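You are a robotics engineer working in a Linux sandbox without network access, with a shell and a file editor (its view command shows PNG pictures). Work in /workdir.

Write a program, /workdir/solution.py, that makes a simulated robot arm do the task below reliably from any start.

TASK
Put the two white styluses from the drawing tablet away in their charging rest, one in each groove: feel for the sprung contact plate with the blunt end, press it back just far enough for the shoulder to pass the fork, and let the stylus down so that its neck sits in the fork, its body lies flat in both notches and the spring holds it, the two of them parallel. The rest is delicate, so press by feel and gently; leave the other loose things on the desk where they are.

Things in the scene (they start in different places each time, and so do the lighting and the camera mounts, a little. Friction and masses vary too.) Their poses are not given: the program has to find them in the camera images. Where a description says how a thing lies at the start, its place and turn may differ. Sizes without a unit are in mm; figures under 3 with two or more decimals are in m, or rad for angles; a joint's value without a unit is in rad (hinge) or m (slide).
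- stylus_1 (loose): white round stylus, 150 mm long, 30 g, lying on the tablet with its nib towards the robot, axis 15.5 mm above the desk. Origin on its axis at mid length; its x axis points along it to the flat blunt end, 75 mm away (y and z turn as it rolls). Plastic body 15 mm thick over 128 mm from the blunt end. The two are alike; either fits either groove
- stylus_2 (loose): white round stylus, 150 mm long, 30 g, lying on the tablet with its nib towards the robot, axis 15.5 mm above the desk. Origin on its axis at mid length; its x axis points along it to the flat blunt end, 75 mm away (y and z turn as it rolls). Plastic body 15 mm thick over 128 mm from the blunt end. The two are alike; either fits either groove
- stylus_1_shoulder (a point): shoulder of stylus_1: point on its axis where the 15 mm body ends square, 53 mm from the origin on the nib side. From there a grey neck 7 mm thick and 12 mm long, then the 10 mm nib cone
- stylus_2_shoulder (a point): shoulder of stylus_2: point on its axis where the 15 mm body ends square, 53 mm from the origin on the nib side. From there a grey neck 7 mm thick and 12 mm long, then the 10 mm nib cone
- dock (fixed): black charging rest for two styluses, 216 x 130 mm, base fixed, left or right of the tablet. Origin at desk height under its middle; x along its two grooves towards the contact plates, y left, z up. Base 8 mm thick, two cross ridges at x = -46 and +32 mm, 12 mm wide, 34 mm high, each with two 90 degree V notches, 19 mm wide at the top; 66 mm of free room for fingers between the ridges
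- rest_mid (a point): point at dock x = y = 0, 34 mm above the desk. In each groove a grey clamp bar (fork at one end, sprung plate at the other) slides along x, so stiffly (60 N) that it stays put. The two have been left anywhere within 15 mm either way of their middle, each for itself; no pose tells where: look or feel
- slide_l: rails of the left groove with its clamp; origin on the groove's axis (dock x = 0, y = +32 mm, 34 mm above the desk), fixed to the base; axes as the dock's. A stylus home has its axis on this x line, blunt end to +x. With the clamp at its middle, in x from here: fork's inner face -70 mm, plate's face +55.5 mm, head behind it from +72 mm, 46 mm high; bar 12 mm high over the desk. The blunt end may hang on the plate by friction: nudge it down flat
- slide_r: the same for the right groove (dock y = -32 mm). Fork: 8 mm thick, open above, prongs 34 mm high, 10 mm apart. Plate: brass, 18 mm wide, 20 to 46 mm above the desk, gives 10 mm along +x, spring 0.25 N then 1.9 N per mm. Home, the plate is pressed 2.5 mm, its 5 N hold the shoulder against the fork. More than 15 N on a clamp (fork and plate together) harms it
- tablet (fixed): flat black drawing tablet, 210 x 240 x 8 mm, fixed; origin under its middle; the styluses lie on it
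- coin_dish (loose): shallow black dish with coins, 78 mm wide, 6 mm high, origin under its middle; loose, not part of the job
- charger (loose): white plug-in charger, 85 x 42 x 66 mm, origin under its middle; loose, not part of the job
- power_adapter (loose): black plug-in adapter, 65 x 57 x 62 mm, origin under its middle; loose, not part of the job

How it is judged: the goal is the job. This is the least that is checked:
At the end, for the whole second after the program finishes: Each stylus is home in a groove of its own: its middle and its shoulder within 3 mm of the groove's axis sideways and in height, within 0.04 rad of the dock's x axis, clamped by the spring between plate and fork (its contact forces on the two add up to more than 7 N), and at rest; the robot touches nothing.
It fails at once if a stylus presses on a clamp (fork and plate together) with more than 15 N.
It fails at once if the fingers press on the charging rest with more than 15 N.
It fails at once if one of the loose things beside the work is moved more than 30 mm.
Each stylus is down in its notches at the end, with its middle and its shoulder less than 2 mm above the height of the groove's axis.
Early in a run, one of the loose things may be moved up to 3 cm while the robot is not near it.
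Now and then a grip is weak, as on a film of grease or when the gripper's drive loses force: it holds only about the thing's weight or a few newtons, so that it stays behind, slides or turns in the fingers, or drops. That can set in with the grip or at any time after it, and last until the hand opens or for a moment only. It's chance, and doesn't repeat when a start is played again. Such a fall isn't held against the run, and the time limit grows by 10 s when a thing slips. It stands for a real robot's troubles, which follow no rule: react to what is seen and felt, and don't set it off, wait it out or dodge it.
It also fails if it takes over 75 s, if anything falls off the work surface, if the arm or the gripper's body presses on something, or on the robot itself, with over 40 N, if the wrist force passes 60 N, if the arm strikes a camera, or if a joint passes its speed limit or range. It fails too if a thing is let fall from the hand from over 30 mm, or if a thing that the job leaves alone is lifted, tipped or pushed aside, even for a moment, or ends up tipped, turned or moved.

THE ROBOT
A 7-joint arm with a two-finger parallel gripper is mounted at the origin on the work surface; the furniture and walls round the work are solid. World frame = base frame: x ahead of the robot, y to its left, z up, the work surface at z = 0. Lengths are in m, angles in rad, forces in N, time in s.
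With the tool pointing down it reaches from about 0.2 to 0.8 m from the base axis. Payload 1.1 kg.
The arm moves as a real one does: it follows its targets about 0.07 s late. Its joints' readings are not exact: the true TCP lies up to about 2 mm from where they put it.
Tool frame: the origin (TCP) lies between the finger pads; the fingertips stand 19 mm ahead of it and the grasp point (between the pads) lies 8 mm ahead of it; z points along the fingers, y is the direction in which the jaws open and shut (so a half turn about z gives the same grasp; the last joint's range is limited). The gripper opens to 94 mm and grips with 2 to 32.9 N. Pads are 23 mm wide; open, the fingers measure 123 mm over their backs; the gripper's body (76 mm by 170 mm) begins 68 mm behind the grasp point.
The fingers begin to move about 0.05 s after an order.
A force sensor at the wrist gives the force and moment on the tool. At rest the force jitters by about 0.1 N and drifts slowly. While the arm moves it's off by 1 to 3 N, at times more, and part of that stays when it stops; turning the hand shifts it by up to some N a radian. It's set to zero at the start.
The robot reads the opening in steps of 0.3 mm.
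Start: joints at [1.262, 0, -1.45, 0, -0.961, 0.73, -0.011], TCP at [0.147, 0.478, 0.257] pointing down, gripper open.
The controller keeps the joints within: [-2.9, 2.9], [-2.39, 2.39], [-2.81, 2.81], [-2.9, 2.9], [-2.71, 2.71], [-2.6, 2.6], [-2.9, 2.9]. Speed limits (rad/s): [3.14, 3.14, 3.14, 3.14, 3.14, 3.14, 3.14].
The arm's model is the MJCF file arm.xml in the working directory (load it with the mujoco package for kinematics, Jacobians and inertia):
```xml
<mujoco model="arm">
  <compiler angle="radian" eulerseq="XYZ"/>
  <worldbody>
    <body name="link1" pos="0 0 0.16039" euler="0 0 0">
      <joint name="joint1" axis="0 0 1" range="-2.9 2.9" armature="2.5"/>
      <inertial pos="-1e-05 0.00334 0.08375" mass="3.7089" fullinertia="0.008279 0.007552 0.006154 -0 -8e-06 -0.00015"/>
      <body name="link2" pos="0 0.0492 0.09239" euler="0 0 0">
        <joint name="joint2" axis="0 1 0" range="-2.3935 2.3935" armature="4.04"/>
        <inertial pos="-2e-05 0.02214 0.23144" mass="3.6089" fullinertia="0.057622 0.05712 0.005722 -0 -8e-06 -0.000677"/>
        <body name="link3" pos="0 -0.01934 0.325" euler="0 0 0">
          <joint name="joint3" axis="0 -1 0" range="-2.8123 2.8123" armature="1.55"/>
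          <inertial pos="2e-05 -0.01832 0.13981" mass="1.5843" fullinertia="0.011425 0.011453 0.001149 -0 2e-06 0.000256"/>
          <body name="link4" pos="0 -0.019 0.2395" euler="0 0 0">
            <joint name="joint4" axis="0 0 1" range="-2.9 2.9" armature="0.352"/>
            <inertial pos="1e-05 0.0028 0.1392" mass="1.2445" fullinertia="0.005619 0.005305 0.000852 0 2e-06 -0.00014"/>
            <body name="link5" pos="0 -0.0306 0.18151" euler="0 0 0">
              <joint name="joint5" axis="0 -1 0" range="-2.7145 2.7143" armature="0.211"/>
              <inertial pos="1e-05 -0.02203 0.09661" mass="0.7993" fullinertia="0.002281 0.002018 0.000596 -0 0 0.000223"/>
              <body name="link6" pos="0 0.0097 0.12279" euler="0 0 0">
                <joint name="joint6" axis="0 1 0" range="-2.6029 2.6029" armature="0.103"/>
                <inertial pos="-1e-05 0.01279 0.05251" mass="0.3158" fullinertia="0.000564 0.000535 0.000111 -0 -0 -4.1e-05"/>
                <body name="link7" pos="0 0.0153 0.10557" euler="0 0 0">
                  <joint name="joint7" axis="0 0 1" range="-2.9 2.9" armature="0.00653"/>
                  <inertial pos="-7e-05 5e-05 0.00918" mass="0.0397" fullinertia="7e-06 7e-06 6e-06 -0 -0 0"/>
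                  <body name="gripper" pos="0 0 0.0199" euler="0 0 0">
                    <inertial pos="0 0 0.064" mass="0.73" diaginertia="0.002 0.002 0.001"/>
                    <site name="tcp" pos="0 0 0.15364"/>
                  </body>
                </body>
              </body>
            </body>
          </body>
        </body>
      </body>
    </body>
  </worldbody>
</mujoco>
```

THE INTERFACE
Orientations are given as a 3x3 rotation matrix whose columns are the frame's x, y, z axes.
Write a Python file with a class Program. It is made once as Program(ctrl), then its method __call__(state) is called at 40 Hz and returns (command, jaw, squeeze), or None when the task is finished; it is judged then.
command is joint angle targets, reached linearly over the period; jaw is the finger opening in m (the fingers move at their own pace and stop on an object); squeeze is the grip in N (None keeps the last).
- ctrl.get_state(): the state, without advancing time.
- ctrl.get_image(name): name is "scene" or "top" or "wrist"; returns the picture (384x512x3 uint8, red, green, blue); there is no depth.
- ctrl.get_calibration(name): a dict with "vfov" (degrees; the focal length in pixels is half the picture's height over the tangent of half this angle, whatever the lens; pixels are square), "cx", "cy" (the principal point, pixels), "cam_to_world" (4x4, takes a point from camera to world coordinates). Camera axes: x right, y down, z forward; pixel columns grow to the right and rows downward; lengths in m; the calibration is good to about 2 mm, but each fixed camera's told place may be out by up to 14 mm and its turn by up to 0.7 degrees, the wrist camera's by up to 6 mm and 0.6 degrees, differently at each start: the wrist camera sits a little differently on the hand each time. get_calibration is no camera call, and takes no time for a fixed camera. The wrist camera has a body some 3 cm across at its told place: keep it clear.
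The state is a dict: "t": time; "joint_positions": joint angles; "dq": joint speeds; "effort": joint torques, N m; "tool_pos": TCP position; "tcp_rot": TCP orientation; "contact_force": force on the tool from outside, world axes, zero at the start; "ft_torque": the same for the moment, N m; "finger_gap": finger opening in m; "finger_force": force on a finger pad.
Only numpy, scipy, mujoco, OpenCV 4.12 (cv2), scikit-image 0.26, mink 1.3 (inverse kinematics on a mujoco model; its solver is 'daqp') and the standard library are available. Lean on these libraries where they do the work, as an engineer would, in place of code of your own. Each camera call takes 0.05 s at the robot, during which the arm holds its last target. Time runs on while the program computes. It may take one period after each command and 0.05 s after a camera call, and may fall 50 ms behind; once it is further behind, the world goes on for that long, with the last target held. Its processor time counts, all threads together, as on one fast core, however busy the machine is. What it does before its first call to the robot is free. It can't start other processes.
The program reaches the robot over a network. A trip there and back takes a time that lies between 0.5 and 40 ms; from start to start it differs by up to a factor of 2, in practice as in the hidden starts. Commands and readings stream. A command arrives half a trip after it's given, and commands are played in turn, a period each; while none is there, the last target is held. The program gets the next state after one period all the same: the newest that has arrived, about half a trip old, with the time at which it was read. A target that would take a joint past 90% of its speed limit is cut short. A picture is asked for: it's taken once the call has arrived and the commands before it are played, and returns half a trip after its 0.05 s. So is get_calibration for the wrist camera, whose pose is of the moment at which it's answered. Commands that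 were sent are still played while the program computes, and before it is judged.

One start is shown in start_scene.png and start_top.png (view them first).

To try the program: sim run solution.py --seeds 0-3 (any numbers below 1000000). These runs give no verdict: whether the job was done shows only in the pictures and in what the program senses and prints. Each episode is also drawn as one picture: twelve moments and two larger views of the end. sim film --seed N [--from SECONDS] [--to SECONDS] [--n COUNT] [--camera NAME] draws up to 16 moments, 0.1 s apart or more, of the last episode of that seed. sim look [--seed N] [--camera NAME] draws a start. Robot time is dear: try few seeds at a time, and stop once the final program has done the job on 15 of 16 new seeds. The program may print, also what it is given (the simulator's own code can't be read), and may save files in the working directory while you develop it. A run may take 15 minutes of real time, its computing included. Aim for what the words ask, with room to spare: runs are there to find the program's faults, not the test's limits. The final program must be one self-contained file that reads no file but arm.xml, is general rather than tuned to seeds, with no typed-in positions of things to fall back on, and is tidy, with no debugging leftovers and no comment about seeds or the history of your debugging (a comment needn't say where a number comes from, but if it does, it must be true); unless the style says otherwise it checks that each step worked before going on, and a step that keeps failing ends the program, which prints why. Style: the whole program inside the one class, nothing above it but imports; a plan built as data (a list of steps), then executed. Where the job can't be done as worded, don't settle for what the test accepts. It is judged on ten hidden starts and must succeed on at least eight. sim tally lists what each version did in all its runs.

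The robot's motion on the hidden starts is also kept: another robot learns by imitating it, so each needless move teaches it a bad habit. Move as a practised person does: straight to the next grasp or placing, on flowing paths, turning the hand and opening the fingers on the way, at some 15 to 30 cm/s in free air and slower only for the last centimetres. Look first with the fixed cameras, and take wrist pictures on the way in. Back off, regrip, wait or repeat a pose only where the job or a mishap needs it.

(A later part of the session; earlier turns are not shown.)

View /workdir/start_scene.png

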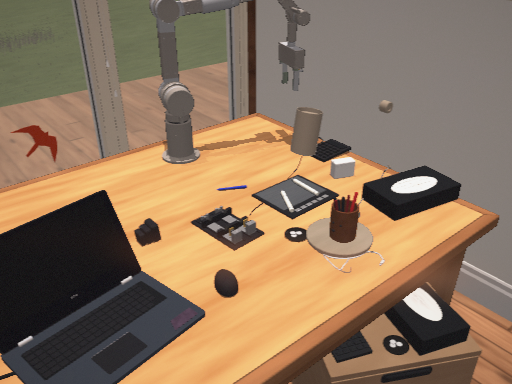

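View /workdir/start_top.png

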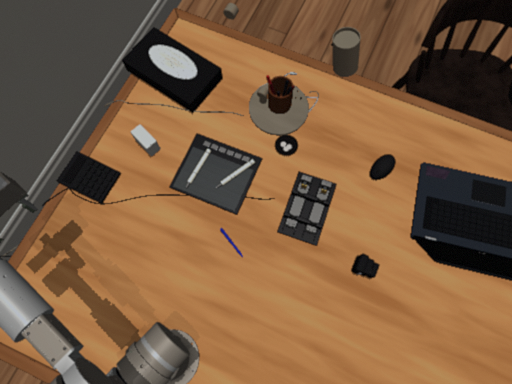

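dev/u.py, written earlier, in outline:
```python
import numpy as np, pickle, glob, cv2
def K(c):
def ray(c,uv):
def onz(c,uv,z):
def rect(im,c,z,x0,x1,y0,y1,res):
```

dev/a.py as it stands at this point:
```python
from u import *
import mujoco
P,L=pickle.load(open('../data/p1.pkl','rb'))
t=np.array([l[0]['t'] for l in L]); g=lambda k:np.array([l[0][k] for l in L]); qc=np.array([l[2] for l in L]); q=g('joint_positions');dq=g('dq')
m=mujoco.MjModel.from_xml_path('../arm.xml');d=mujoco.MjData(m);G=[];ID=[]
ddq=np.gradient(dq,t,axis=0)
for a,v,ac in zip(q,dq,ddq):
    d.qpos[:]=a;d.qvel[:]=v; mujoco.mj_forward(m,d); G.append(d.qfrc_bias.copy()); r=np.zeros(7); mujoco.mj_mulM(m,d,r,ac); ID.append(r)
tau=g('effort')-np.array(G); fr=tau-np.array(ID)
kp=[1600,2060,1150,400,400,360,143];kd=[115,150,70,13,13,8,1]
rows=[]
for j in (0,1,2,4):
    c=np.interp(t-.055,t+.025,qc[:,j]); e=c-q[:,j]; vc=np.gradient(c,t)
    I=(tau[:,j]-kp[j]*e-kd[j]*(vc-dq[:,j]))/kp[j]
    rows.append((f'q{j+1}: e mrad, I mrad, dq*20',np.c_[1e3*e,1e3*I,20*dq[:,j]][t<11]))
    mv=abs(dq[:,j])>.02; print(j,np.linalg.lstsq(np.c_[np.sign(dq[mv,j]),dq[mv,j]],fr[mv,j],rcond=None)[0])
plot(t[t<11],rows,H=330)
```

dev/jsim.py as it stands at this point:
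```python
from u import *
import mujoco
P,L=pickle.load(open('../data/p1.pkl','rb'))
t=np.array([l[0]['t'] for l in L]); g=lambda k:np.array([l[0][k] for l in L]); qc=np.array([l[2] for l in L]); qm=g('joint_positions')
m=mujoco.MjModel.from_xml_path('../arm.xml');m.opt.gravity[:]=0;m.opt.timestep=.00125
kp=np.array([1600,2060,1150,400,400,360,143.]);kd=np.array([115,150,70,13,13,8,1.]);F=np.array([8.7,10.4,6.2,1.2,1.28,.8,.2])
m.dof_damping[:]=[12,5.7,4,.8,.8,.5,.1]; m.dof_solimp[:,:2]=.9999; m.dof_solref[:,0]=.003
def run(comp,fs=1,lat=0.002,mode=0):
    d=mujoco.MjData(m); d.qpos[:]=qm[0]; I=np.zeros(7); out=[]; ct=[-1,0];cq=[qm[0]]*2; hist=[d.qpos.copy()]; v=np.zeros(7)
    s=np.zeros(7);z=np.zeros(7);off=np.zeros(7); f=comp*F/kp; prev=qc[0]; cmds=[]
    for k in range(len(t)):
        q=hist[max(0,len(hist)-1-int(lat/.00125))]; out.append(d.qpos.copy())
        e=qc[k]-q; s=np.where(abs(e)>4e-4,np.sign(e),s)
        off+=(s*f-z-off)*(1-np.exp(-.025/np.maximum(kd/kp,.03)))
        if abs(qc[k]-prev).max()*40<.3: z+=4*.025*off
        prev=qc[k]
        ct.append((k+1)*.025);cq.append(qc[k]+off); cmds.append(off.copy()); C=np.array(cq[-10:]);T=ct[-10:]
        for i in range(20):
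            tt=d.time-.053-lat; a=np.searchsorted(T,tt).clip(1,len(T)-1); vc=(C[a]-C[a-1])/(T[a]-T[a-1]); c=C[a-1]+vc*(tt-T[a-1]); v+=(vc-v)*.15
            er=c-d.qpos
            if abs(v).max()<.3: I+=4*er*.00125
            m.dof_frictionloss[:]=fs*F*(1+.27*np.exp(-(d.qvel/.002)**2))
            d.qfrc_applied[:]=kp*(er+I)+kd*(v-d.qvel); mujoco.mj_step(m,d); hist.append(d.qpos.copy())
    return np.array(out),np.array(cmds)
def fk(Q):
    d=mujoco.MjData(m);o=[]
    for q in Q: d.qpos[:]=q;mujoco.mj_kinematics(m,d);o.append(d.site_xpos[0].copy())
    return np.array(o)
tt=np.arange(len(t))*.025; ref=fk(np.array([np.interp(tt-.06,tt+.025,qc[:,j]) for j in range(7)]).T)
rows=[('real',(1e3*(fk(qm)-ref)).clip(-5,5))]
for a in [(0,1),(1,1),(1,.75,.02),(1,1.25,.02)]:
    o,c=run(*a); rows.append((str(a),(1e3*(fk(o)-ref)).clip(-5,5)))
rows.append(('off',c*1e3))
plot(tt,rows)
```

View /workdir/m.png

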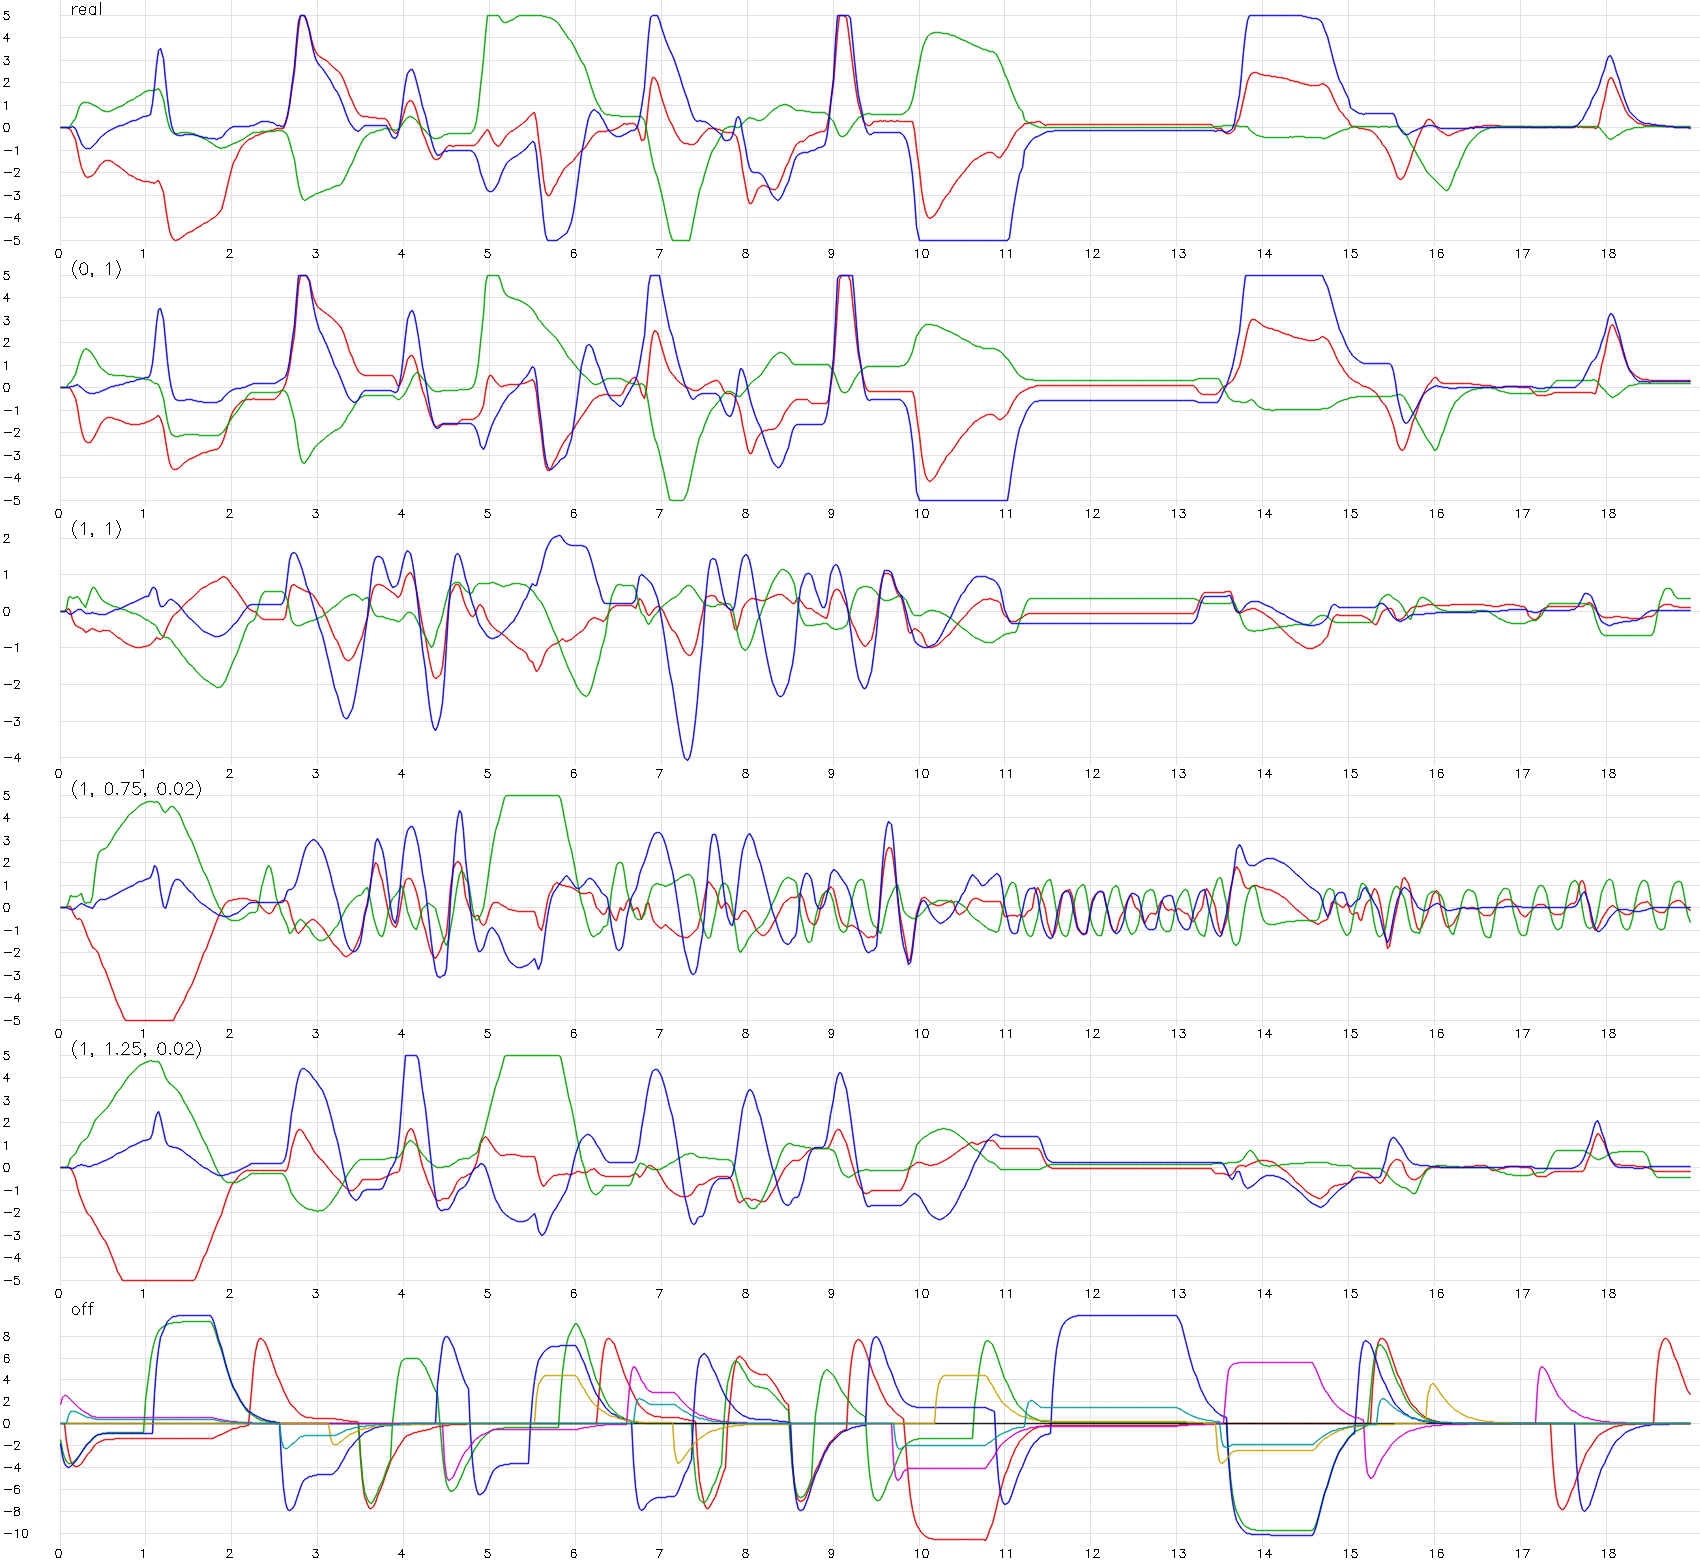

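```bash
cd /workdir/dev; sed -i 's/e=qc\[k\]-q; s=np.where(abs(e)>4e-4,np.sign(e),s)/e=qc[k]-q; s=np.clip(s+(qc[k]-prev)\/3e-4+mode*e,-1,1)/' jsim.py; sed -i 's/for a in \[.*\]:/for a in [(.9,1,.002,0),(.9,1,.002,120),(.9,.75,.02,120),(.9,1.25,.02,120)]:/' jsim.py; python jsim.py
```

View /workdir/m.png

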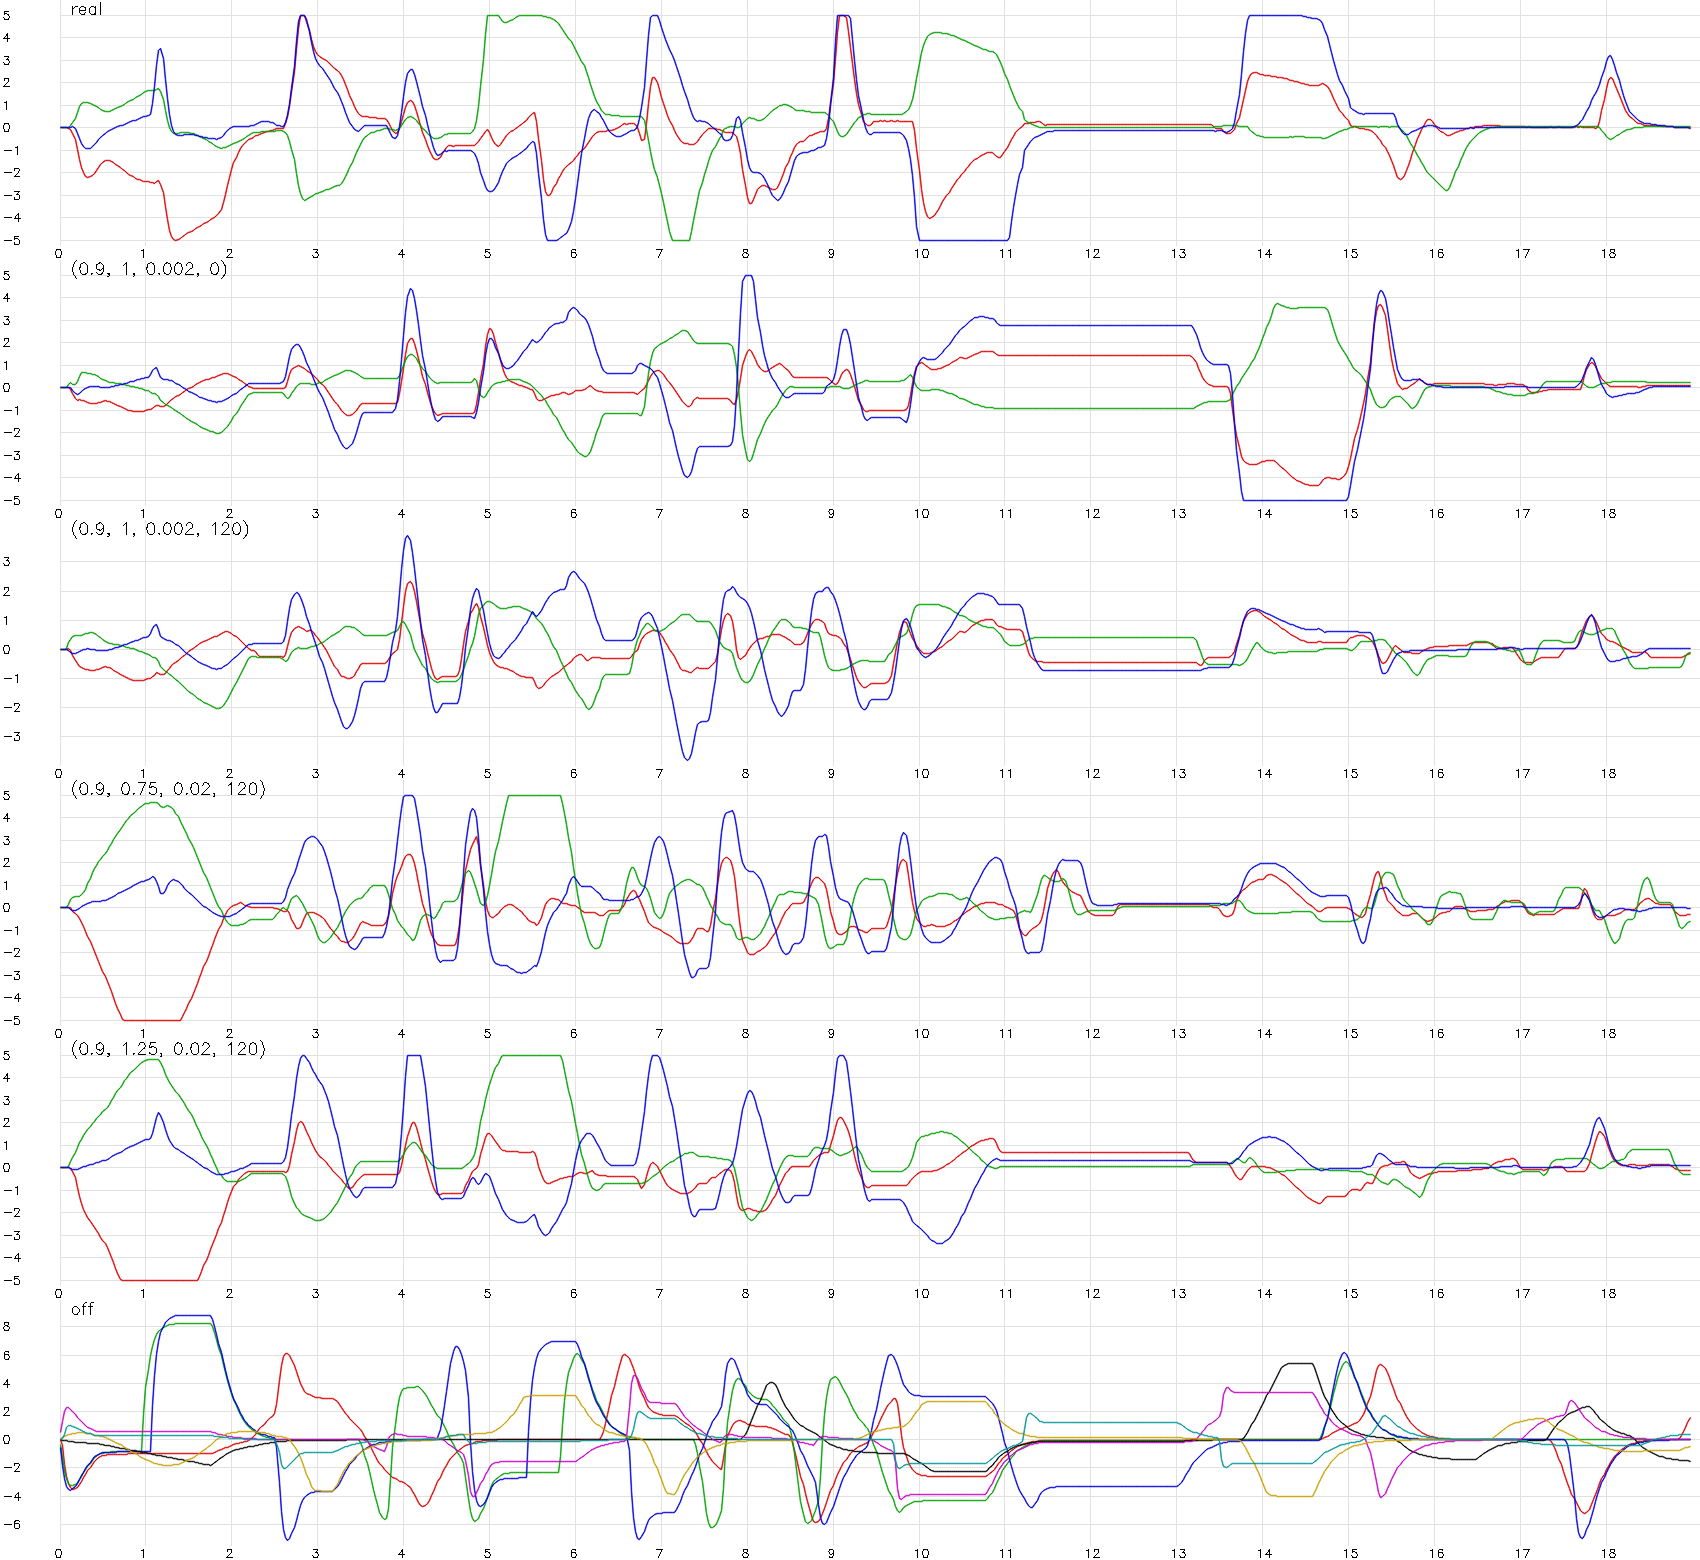

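```bash
cd /workdir/dev; python - <<'E'
s=open('jsim.py').read()
s=s.replace("off+=(s*f-z-off)*","vn=(qc[k]-prev)*40; r=np.zeros(7); mujoco.mj_mulM(m,d,r,(vn-vp)*40); vp=vn; ff=inr*r/kp\n        off+=(s*f-z+ff-off)*").replace("z+=4*.025*off","z+=4*.025*(s*f-z)*.8").replace("mode=0):","mode=0,inr=1):\n    vp=np.zeros(7)")
s=s.replace("for a in [(.9,1,.002,0),(.9,1,.002,120),(.9,.75,.02,120),(.9,1.25,.02,120)]","for a in [(.9,1,.002,0),(.9,1,.002,120),(.9,.8,.02,120),(.9,1.2,.02,120)]")
open('jsim2.py','w').write(s)
E
python jsim2.py
```

View /workdir/m.png

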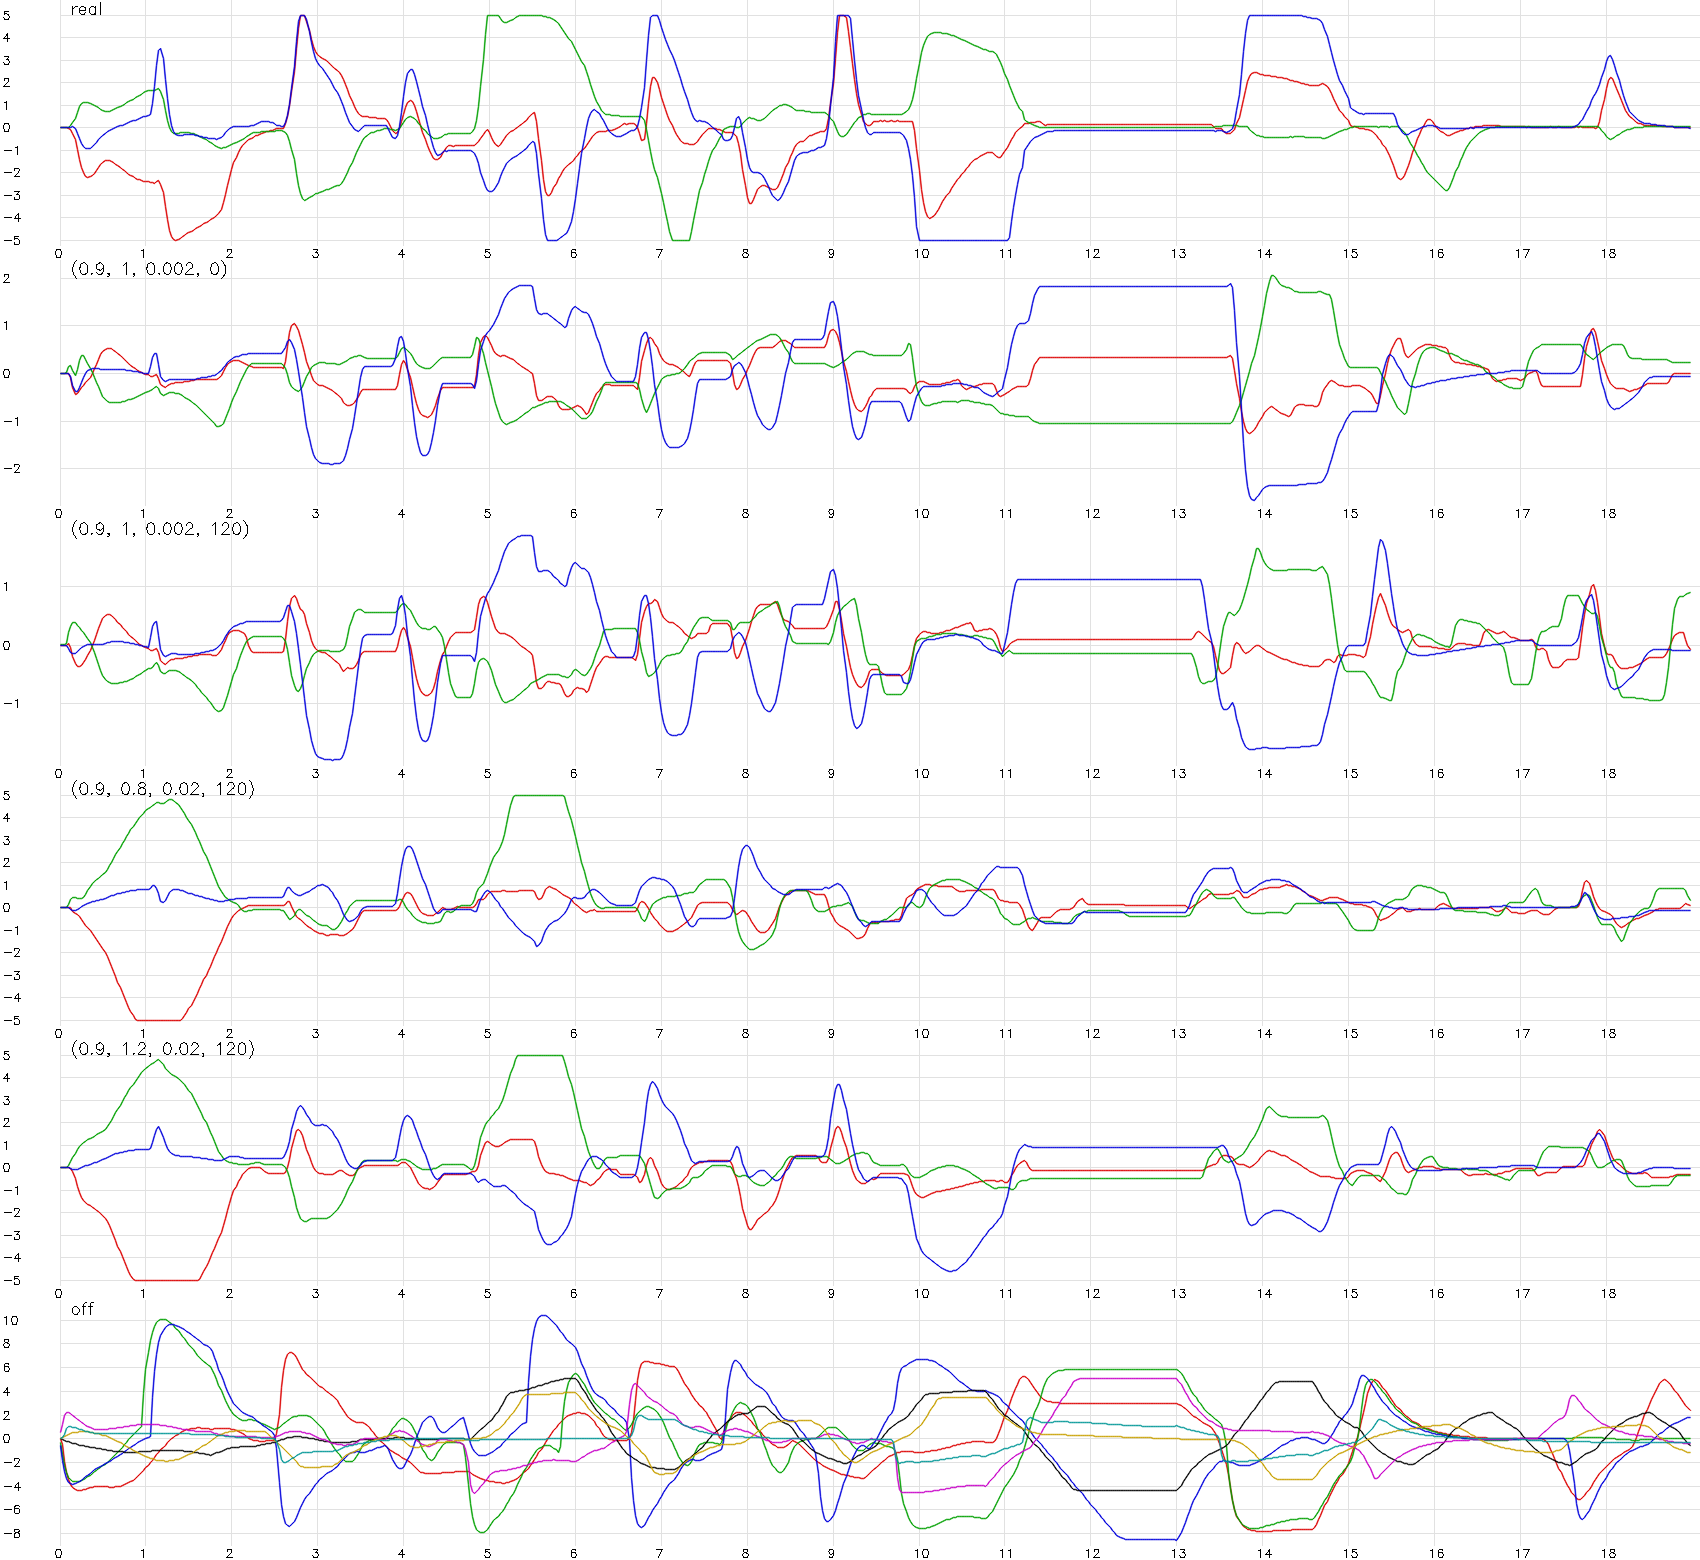

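```bash
cd /workdir/dev; cat > ba.py <<'E'
from u import *
from scipy.optimize import least_squares
from scipy.spatial.transform import Rotation as Rot
from scipy.ndimage import map_coordinates as mc, gaussian_filter1d as gf
P,L=pickle.load(open('../data/p1.pkl','rb'))
def H(st):
    T=np.eye(4);T[:3,:3]=st['tcp_rot'];T[:3,3]=st['tool_pos'];return T
M0=np.linalg.inv(H(P[0][2]))@P[0][1]['cam_to_world']; Km=K(P[0][1]); print(M0)
names='tx ty tz rx ry rz dx dy dz da cl cr bx by bz ba k1 f ledz bw ins'.split()
x0=np.zeros(len(names)); x0[6:16]=[.582,-.137,0,.1,.097,.097,.562,.14,0,-.2]; x0[18]=.046; x0[19]=.016
def proj(x,i,body,p):
    o=x[6:10] if body==0 else x[12:16]
    w=p@Rot.from_euler('z',o[3]).as_matrix().T+o[:3]
    M=M0.copy();M[:3,3]+=x[:3];M[:3,:3]=Rot.from_rotvec(x[3:6]).as_matrix()@M[:3,:3]
    T=H(P[i][2])@M; c=(w-T[:3,3])@T[:3,:3]; n=c[:,:2]/c[:,2:]
    n=n*(1+x[16]*(n**2).sum(1,keepdims=True)); return n*Km[0,0]*(1+x[17])+Km[:2,2]
def model(x,body):
    a,b=((.108,.065),(.105,.12))[body]; p=[];n=[];k=[]
    for s in (1,-1):
        for u in np.arange(-a+.008,a-.007,.005): p.append([u,s*(b-x[20]),.008]);n.append([0,s,0]);k.append(0)
        for u in np.arange(-b+.008,b-.007,.005): p.append([s*(a-x[20]),u,.008]);n.append([s,0,0]);k.append(0)
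        if body==0:
          for y in (.032,-.032):
            for u in np.r_[-.035:.02:.004]: p.append([u,y+s*x[19],.012]);n.append([0,-s,0]);k.append(1)
    return np.array(p),np.array(n,float),np.array(k)
def measure(x,R):
    obs=[]
    for i in range(1,len(P)):
        im=P[i][0].astype('f4')
        for body in (0,1):
            p,n,k=model(x,body); u=proj(x,i,body,p); tt=proj(x,i,body,p+1e-3*np.cross(n,[0,0,1]))-u; nn=np.c_[tt[:,1],-tt[:,0]]; nn/=np.linalg.norm(nn,axis=1)[:,None]
            nn*=np.sign(((proj(x,i,body,p+1e-3*n)-u)*nn).sum(1))[:,None]
            s=np.arange(-R-2,R+2.1,.25); S=u[:,None]+nn[:,None]*s[:,None]
            pr=mc(im[...,1],[S[...,1],S[...,0]],order=1); gl=gf(np.log(pr+10),4,order=1,axis=1); gg=gf(pr,3,order=1,axis=1)
            j=gl[:,8:-8].argmax(1)+8; r=np.arange(len(j)); w=np.clip(j[:,None]+np.arange(-5,9),1,len(s)-2); j=w[r,gg[r[:,None],w].argmax(1)]
            a,b,c=gg[r,j-1],gg[r,j],gg[r,j+1]; d=s[j]+.25*np.clip((a-c)/(2*(a-2*b+c)-1e-9),-1,1)
            ok=(gl.max(1)>.04)&(u[:,0]>12)&(u[:,0]<500)&(u[:,1]>12)&(u[:,1]<200)
            obs.append((i,body,ok,u[ok]+nn[ok]*d[ok,None],nn[ok]))
    leds=[]
    for i in range(4,len(P)):
        g=P[i][0][...,2].astype('f4'); D=cv2.GaussianBlur(g,(0,0),1.2)-cv2.dilate(g,cv2.circle(np.zeros((15,15),'u1'),(7,7),6,1))
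        for s,u in enumerate(proj(x,i,0,np.array([[x[10],.032,x[18]],[x[11],-.032,x[18]]]))):
            a,b=u.astype(int)-14; W=D[max(b,0):b+29,a:a+29]; v,uu=np.unravel_index(W.argmax(),W.shape); v+=max(b,0);uu+=a
            if W.max()>15 and v<205:
                Q=g[v-5:v+6,uu-5:uu+6]; Q=np.clip(Q-(np.median(Q)*.7+Q.max()*.3),0,None); mm=cv2.moments(Q); leds.append((i,s,np.array([uu-5+mm['m10']/mm['m00'],v-5+mm['m01']/mm['m00']])))
    return obs,leds
def res(x,obs,leds,free):
    r=[]; md=[model(x,b)[0] for b in (0,1)]
    for i,b,ok,u,n in obs:
        if ok.any(): r.append(((proj(x,i,b,md[b][ok])-u)*n).sum(1))
    for i,s,u in leds: r.append(3*(proj(x,i,0,np.array([[x[10+s],.032*(1-2*s),x[18]]]))[0]-u))
    sg=np.array([.004]*3+[.007]*3+[1,1,.0015,1,1,1,1,1,.0015,1]+([1,1,.01,.01,.01] if free else [1e-6,1e-6,1e-6,.01,1e-6]))
    return np.r_[np.concatenate(r),.5*(x-x0)/sg]
x=x0.copy()
for R,fs,free in [(14,3,0),(8,1,0),(4,.5,0),(3,.3,0),(3,.3,1),(3,.3,1)]:
    obs,leds=measure(x,R); S=least_squares(res,x,args=(obs,leds,free),loss='cauchy',f_scale=fs,x_scale=.01,max_nfev=30); x=S.x
    print(np.median(abs(S.fun)),len(S.fun),' '.join(f'{n}={v*1e3:.2f}' for n,v in zip(names,x)))
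V=[]
for i in range(1,len(P)):
    im=cv2.resize(P[i][0][:230,:,::-1],None,fx=1.75,fy=1.75)
    for j,b,ok,u,n in obs:
        if j==i and ok.any():
            e=proj(x,i,b,model(x,b)[0][ok]); r=((u-e)*n).sum(1)
            for a,rr,nn in zip(e,r,n): cv2.line(im,tuple(((a+.5)*1.75).astype(int)),tuple(((a+.5+nn*rr*10)*1.75).astype(int)),(0,0,255))
    V.append(im)
cv2.imwrite('../m.png',np.vstack([np.hstack(V[i:i+2]) for i in range(0,10,2)]))
for i,s,u in leds: print(i,s,proj(x,i,0,np.array([[x[10+s],.032*(1-2*s),x[18]]]))[0]-u)
pickle.dump(x,open('x.pkl','wb'))
E
python ba.py
```

View /workdir/m.png

```text
[[ 0.0003  0.9654  0.2609 -0.0708]
 [-1.      0.0002  0.0005 -0.0076]
 [ 0.0004 -0.2609  0.9654 -0.1331]
 [ 0.      0.      0.      1.    ]]
0.26032991025342755 1170 tx=-3.05 ty=0.57 tz=-3.34 rx=6.36 ry=-2.06 rz=13.48 dx=576.30 dy=-132.94 dz=0.57 da=135.73 cl=97.00 cr=89.01 bx=553.34 by=144.05 bz=-1.18 ba=-194.79 k1=-0.00 f=-0.00 ledz=46.00 bw=16.17 ins=-0.00
0.23247160016174145 1360 tx=-4.09 ty=0.43 tz=-3.20 rx=5.12 ry=1.10 rz=11.76 dx=576.19 dy=-133.32 dz=0.42 da=137.19 cl=91.83 cr=88.09 bx=553.25 by=144.12 bz=-1.40 ba=-194.00 k1=-0.00 f=-0.00 ledz=46.00 bw=16.20 ins=-0.00
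0.20491824769493763 1356 tx=-3.95 ty=0.44 tz=-3.14 rx=5.07 ry=0.66 rz=11.47 dx=576.17 dy=-133.34 dz=0.30 da=137.42 cl=92.25 cr=88.14 bx=553.22 by=144.24 bz=-1.37 ba=-193.78 k1=0.00 f=-0.00 ledz=46.00 bw=16.21 ins=-0.00
0.19578809252412308 1357 tx=-3.92 ty=0.45 tz=-2.97 rx=5.09 ry=0.60 rz=11.36 dx=576.16 dy=-133.35 dz=0.10 da=137.59 cl=92.25 cr=88.16 bx=553.19 by=144.29 bz=-1.48 ba=-193.76 k1=0.00 f=0.00 ledz=46.00 bw=16.23 ins=-0.00
0.1872554546967662 1357 tx=-4.03 ty=0.80 tz=-4.07 rx=6.12 ry=0.26 rz=11.65 dx=576.17 dy=-133.31 dz=0.18 da=137.27 cl=91.32 cr=87.77 bx=553.07 by=144.44 bz=-0.97 ba=-194.22 k1=4.91 f=0.74 ledz=49.87 bw=16.28 ins=-0.16
0.18249317747933638 1353 tx=-4.04 ty=0.82 tz=-4.07 rx=6.16 ry=0.31 rz=11.64 dx=576.17 dy=-133.30 dz=0.18 da=137.32 cl=91.33 cr=87.77 bx=553.07 by=144.46 bz=-0.96 ba=-194.31 k1=5.12 f=0.66 ledz=49.84 bw=16.28 ins=-0.16
4 0 [-0.0235 -0.0255]
4 1 [-0.0934 -0.0159]
5 0 [0.1548 0.0249]
5 1 [0.0955 0.0474]
6 0 [-0.058   0.0732]
6 1 [-0.3754  0.0568]
7 0 [-0.1522 -0.0529]
7 1 [-0.4375 -0.1399]
8 0 [-0.1903  0.585 ]
8 1 [-0.3674  0.2434]
9 1 [-0.5588  0.105 ]
10 0 [-0.0377 -0.3073]
10 1 [-0.0714 -0.2497]
```

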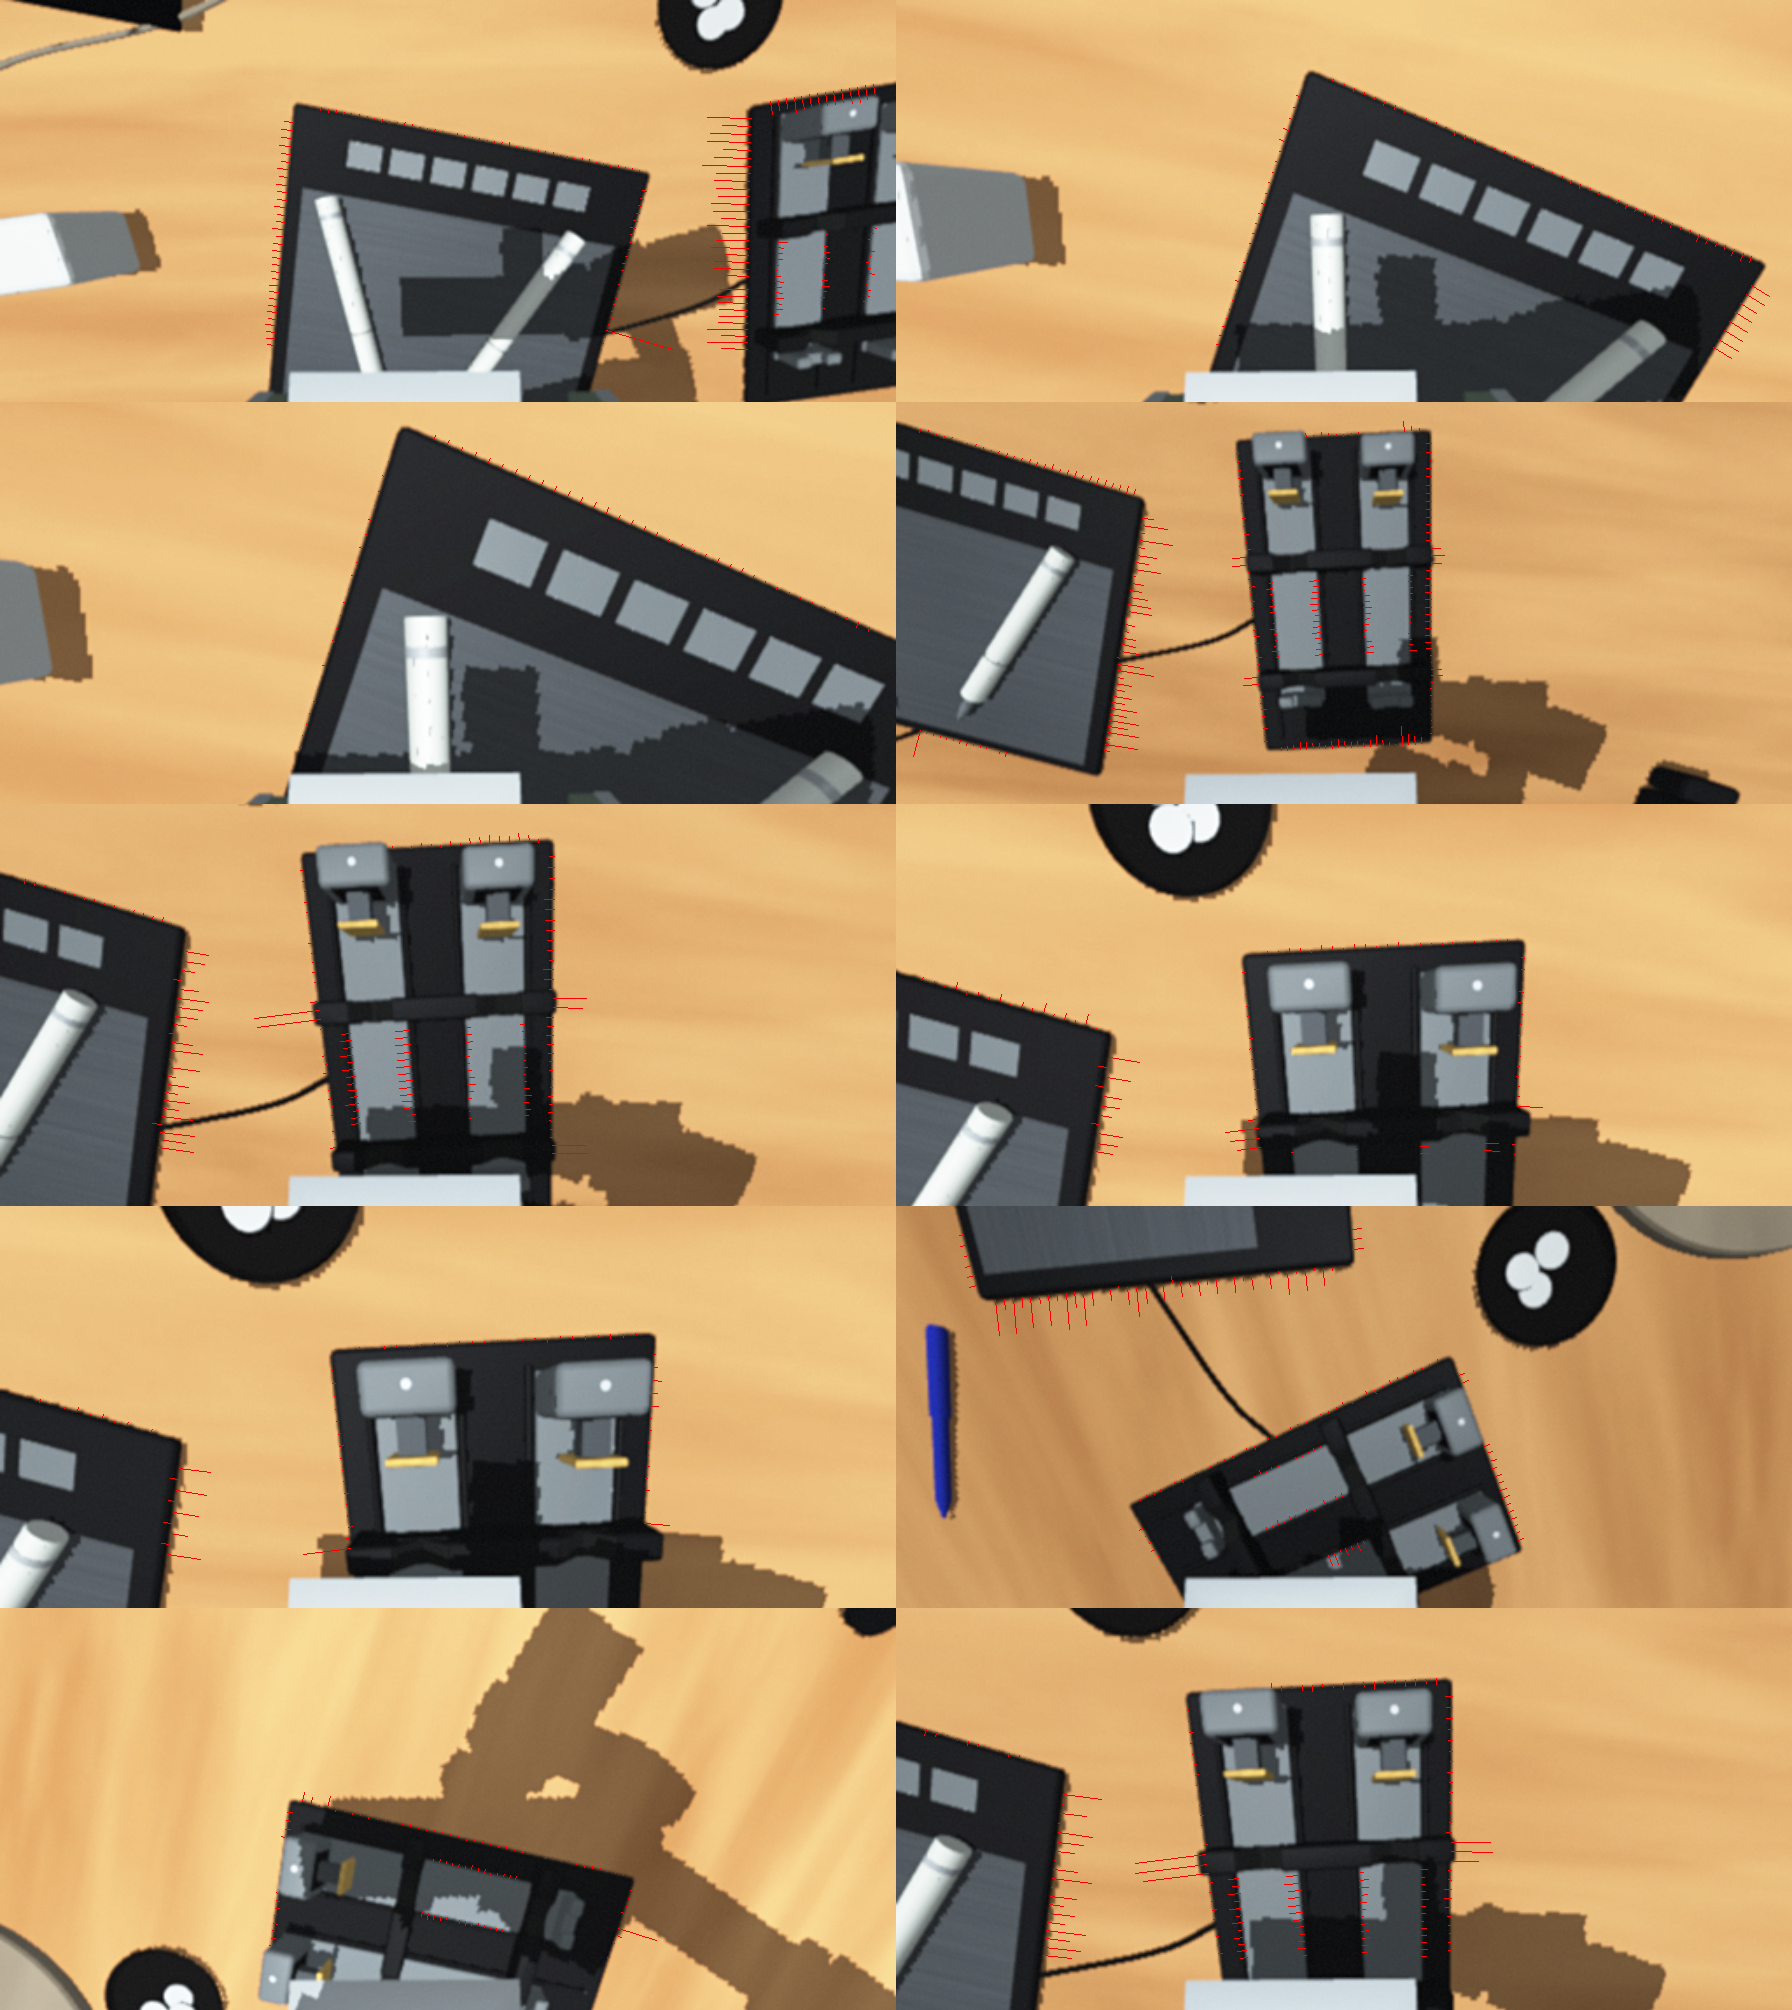

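```bash
cd /workdir/dev; cat > a.py <<'E'
from u import *
from scipy.spatial.transform import Rotation as Rot
P,L=pickle.load(open('../data/p1.pkl','rb')); x=pickle.load(open('x.pkl','rb'))
def holes(im):
    g=im[...,1]; bh=cv2.morphologyEx(g,cv2.MORPH_CLOSE,np.ones((19,19),'u1'))
    m=((g<0.5*bh)&(bh>70)).astype('u1'); n,lab,st,c=cv2.connectedComponentsWithStats(m)
    return np.array([np.r_[c[i],st[i,2:]] for i in range(1,n) if 30<st[i,4]<200 and c[i,1]>170 and max(st[i,2:4])<18])
for p in P[::2]: print(holes(p[0]).round(1).tolist())
for f in sorted(glob.glob('../data/p0*')):
    d=pickle.load(open(f,'rb')); print(holes(d['wrist'][0]).round(1).tolist())
T=np.eye(4);T[:3,:3]=P[0][2]['tcp_rot'];T[:3,3]=P[0][2]['tool_pos'];M=np.linalg.inv(T)@P[0][1]['cam_to_world']
M[:3,3]+=x[:3];M[:3,:3]=Rot.from_rotvec(x[3:6]).as_matrix()@M[:3,:3]
h=holes(P[0][0])[:,:2]
for u in h:
    print(u,M[:3,3]+M[:3,:3]@np.linalg.solve(K(P[0][1]),[*u,1])*(.045 if u[1]<280 else .0428))
im=P[2][0]
for n,(u,v) in dict(sty=(246,150),stysh=(247,200),sty2sh=(400,210),tab=(280,135),tabsh=(300,200),btn=(283,95),frame=(250,80),wood=(400,50)).items(): print(n,im[v,u])
print(im[150,230:264,2], im[200,230:264,2], im[115:150,246,2],sep='\n')
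im=P[7][0]
for n,(u,v) in dict(bar=(240,170),barsh=(325,230),head=(215,100),led=(231,101),dock=(280,110),woodsh=(400,220),brass=(235,145)).items(): print(n,im[v,u])
E
python a.py
```

```text
[[191.4, 239.6, 10.0, 10.0, 80.0], [269.9, 239.2, 11.0, 11.0, 85.0], [188.6, 323.6, 11.0, 12.0, 96.0], [271.4, 322.8, 10.0, 11.0, 87.0]]
[[361.7, 230.7, 13.0, 6.0, 43.0], [191.4, 239.6, 10.0, 10.0, 80.0], [269.8, 239.2, 11.0, 11.0, 84.0], [380.1, 250.9, 6.0, 13.0, 50.0], [303.4, 308.2, 6.0, 7.0, 33.0], [188.5, 323.5, 10.0, 12.0, 89.0], [271.4, 322.7, 10.0, 10.0, 84.0]]
[[438.5, 208.3, 12.0, 5.0, 39.0], [476.4, 225.8, 9.0, 13.0, 95.0], [191.5, 239.6, 10.0, 10.0, 81.0], [269.9, 239.1, 11.0, 11.0, 86.0], [416.2, 241.8, 6.0, 16.0, 66.0], [478.3, 241.9, 5.0, 14.0, 43.0], [305.6, 261.7, 16.0, 17.0, 125.0], [156.0, 305.3, 10.0, 17.0, 80.0], [188.6, 323.6, 11.0, 12.0, 96.0], [271.3, 322.8, 11.0, 11.0, 91.0]]
[[322.7, 180.0, 11.0, 15.0, 146.0], [357.8, 182.0, 7.0, 17.0, 103.0], [2.4, 233.9, 8.0, 14.0, 58.0], [191.5, 239.6, 10.0, 10.0, 81.0], [269.8, 239.2, 11.0, 11.0, 85.0], [354.4, 269.5, 4.0, 17.0, 57.0], [188.5, 323.5, 10.0, 12.0, 90.0], [271.5, 322.7, 10.0, 10.0, 85.0], [507.8, 337.5, 9.0, 16.0, 84.0]]
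[[138.6, 174.0, 8.0, 17.0, 82.0], [191.4, 239.7, 10.0, 10.0, 82.0], [269.9, 239.1, 11.0, 11.0, 87.0], [304.8, 265.5, 10.0, 12.0, 65.0], [426.2, 291.2, 6.0, 16.0, 66.0], [188.6, 323.6, 11.0, 12.0, 96.0], [271.4, 322.8, 11.0, 11.0, 90.0]]
[[191.5, 239.6, 10.0, 10.0, 81.0], [269.9, 239.1, 11.0, 11.0, 86.0], [308.0, 309.0, 15.0, 3.0, 44.0], [453.5, 321.6, 5.0, 16.0, 53.0], [188.5, 323.6, 10.0, 12.0, 92.0], [271.3, 322.7, 11.0, 11.0, 90.0], [207.0, 354.4, 12.0, 11.0, 107.0]]
[[318.3, 227.8, 5.0, 11.0, 34.0], [161.9, 233.7, 9.0, 10.0, 63.0], [238.7, 233.3, 10.0, 10.0, 83.0], [157.6, 315.1, 8.0, 10.0, 62.0], [238.2, 314.9, 11.0, 9.0, 76.0]]
[[191.4, 239.6, 10.0, 10.0, 80.0], [269.9, 239.1, 11.0, 11.0, 86.0], [188.6, 323.6, 11.0, 12.0, 96.0], [271.4, 322.8, 10.0, 11.0, 87.0]]
[191.4125 239.5875] [-0.0548  0.0044 -0.0959]
[269.9176 239.2   ] [-0.0547 -0.0089 -0.096 ]
[188.6146 323.5938] [-0.0427  0.0045 -0.1015]
[271.4023 322.8161] [-0.0427 -0.0089 -0.1015]
sty [252 254 253]
stysh [143 150 148]
sty2sh [131 139 136]
tab [101 109 116]
tabsh [41 47 48]
btn [151 162 169]
frame [43 44 48]
wood [239 199 131]
[120 122 123 122 121 116 112 152 218 238 243 247 250 251 252 253 253 253 251 248 245 240 233 224 204 157  83  57  99 118 115 115 118 117]
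[ 49  50  47  55  50  50  48  48  54  88 129 141 143 146 146 145 147 148 147 145 146 145 144 140 139 138 123  78  49  48  47  51  49  49]
[ 42  47  72 107 124 121 127 193 254 255 254 253 253 253 253 243 230 231 230 230 233 236 241 241 241 244 251 254 253 253 253 253 253 253 253]
bar [154 166 169]
barsh [63 68 71]
head [159 171 178]
led [250 252 253]
dock [37 40 42]
woodsh [124  93  60]
brass [251 235 135]
```

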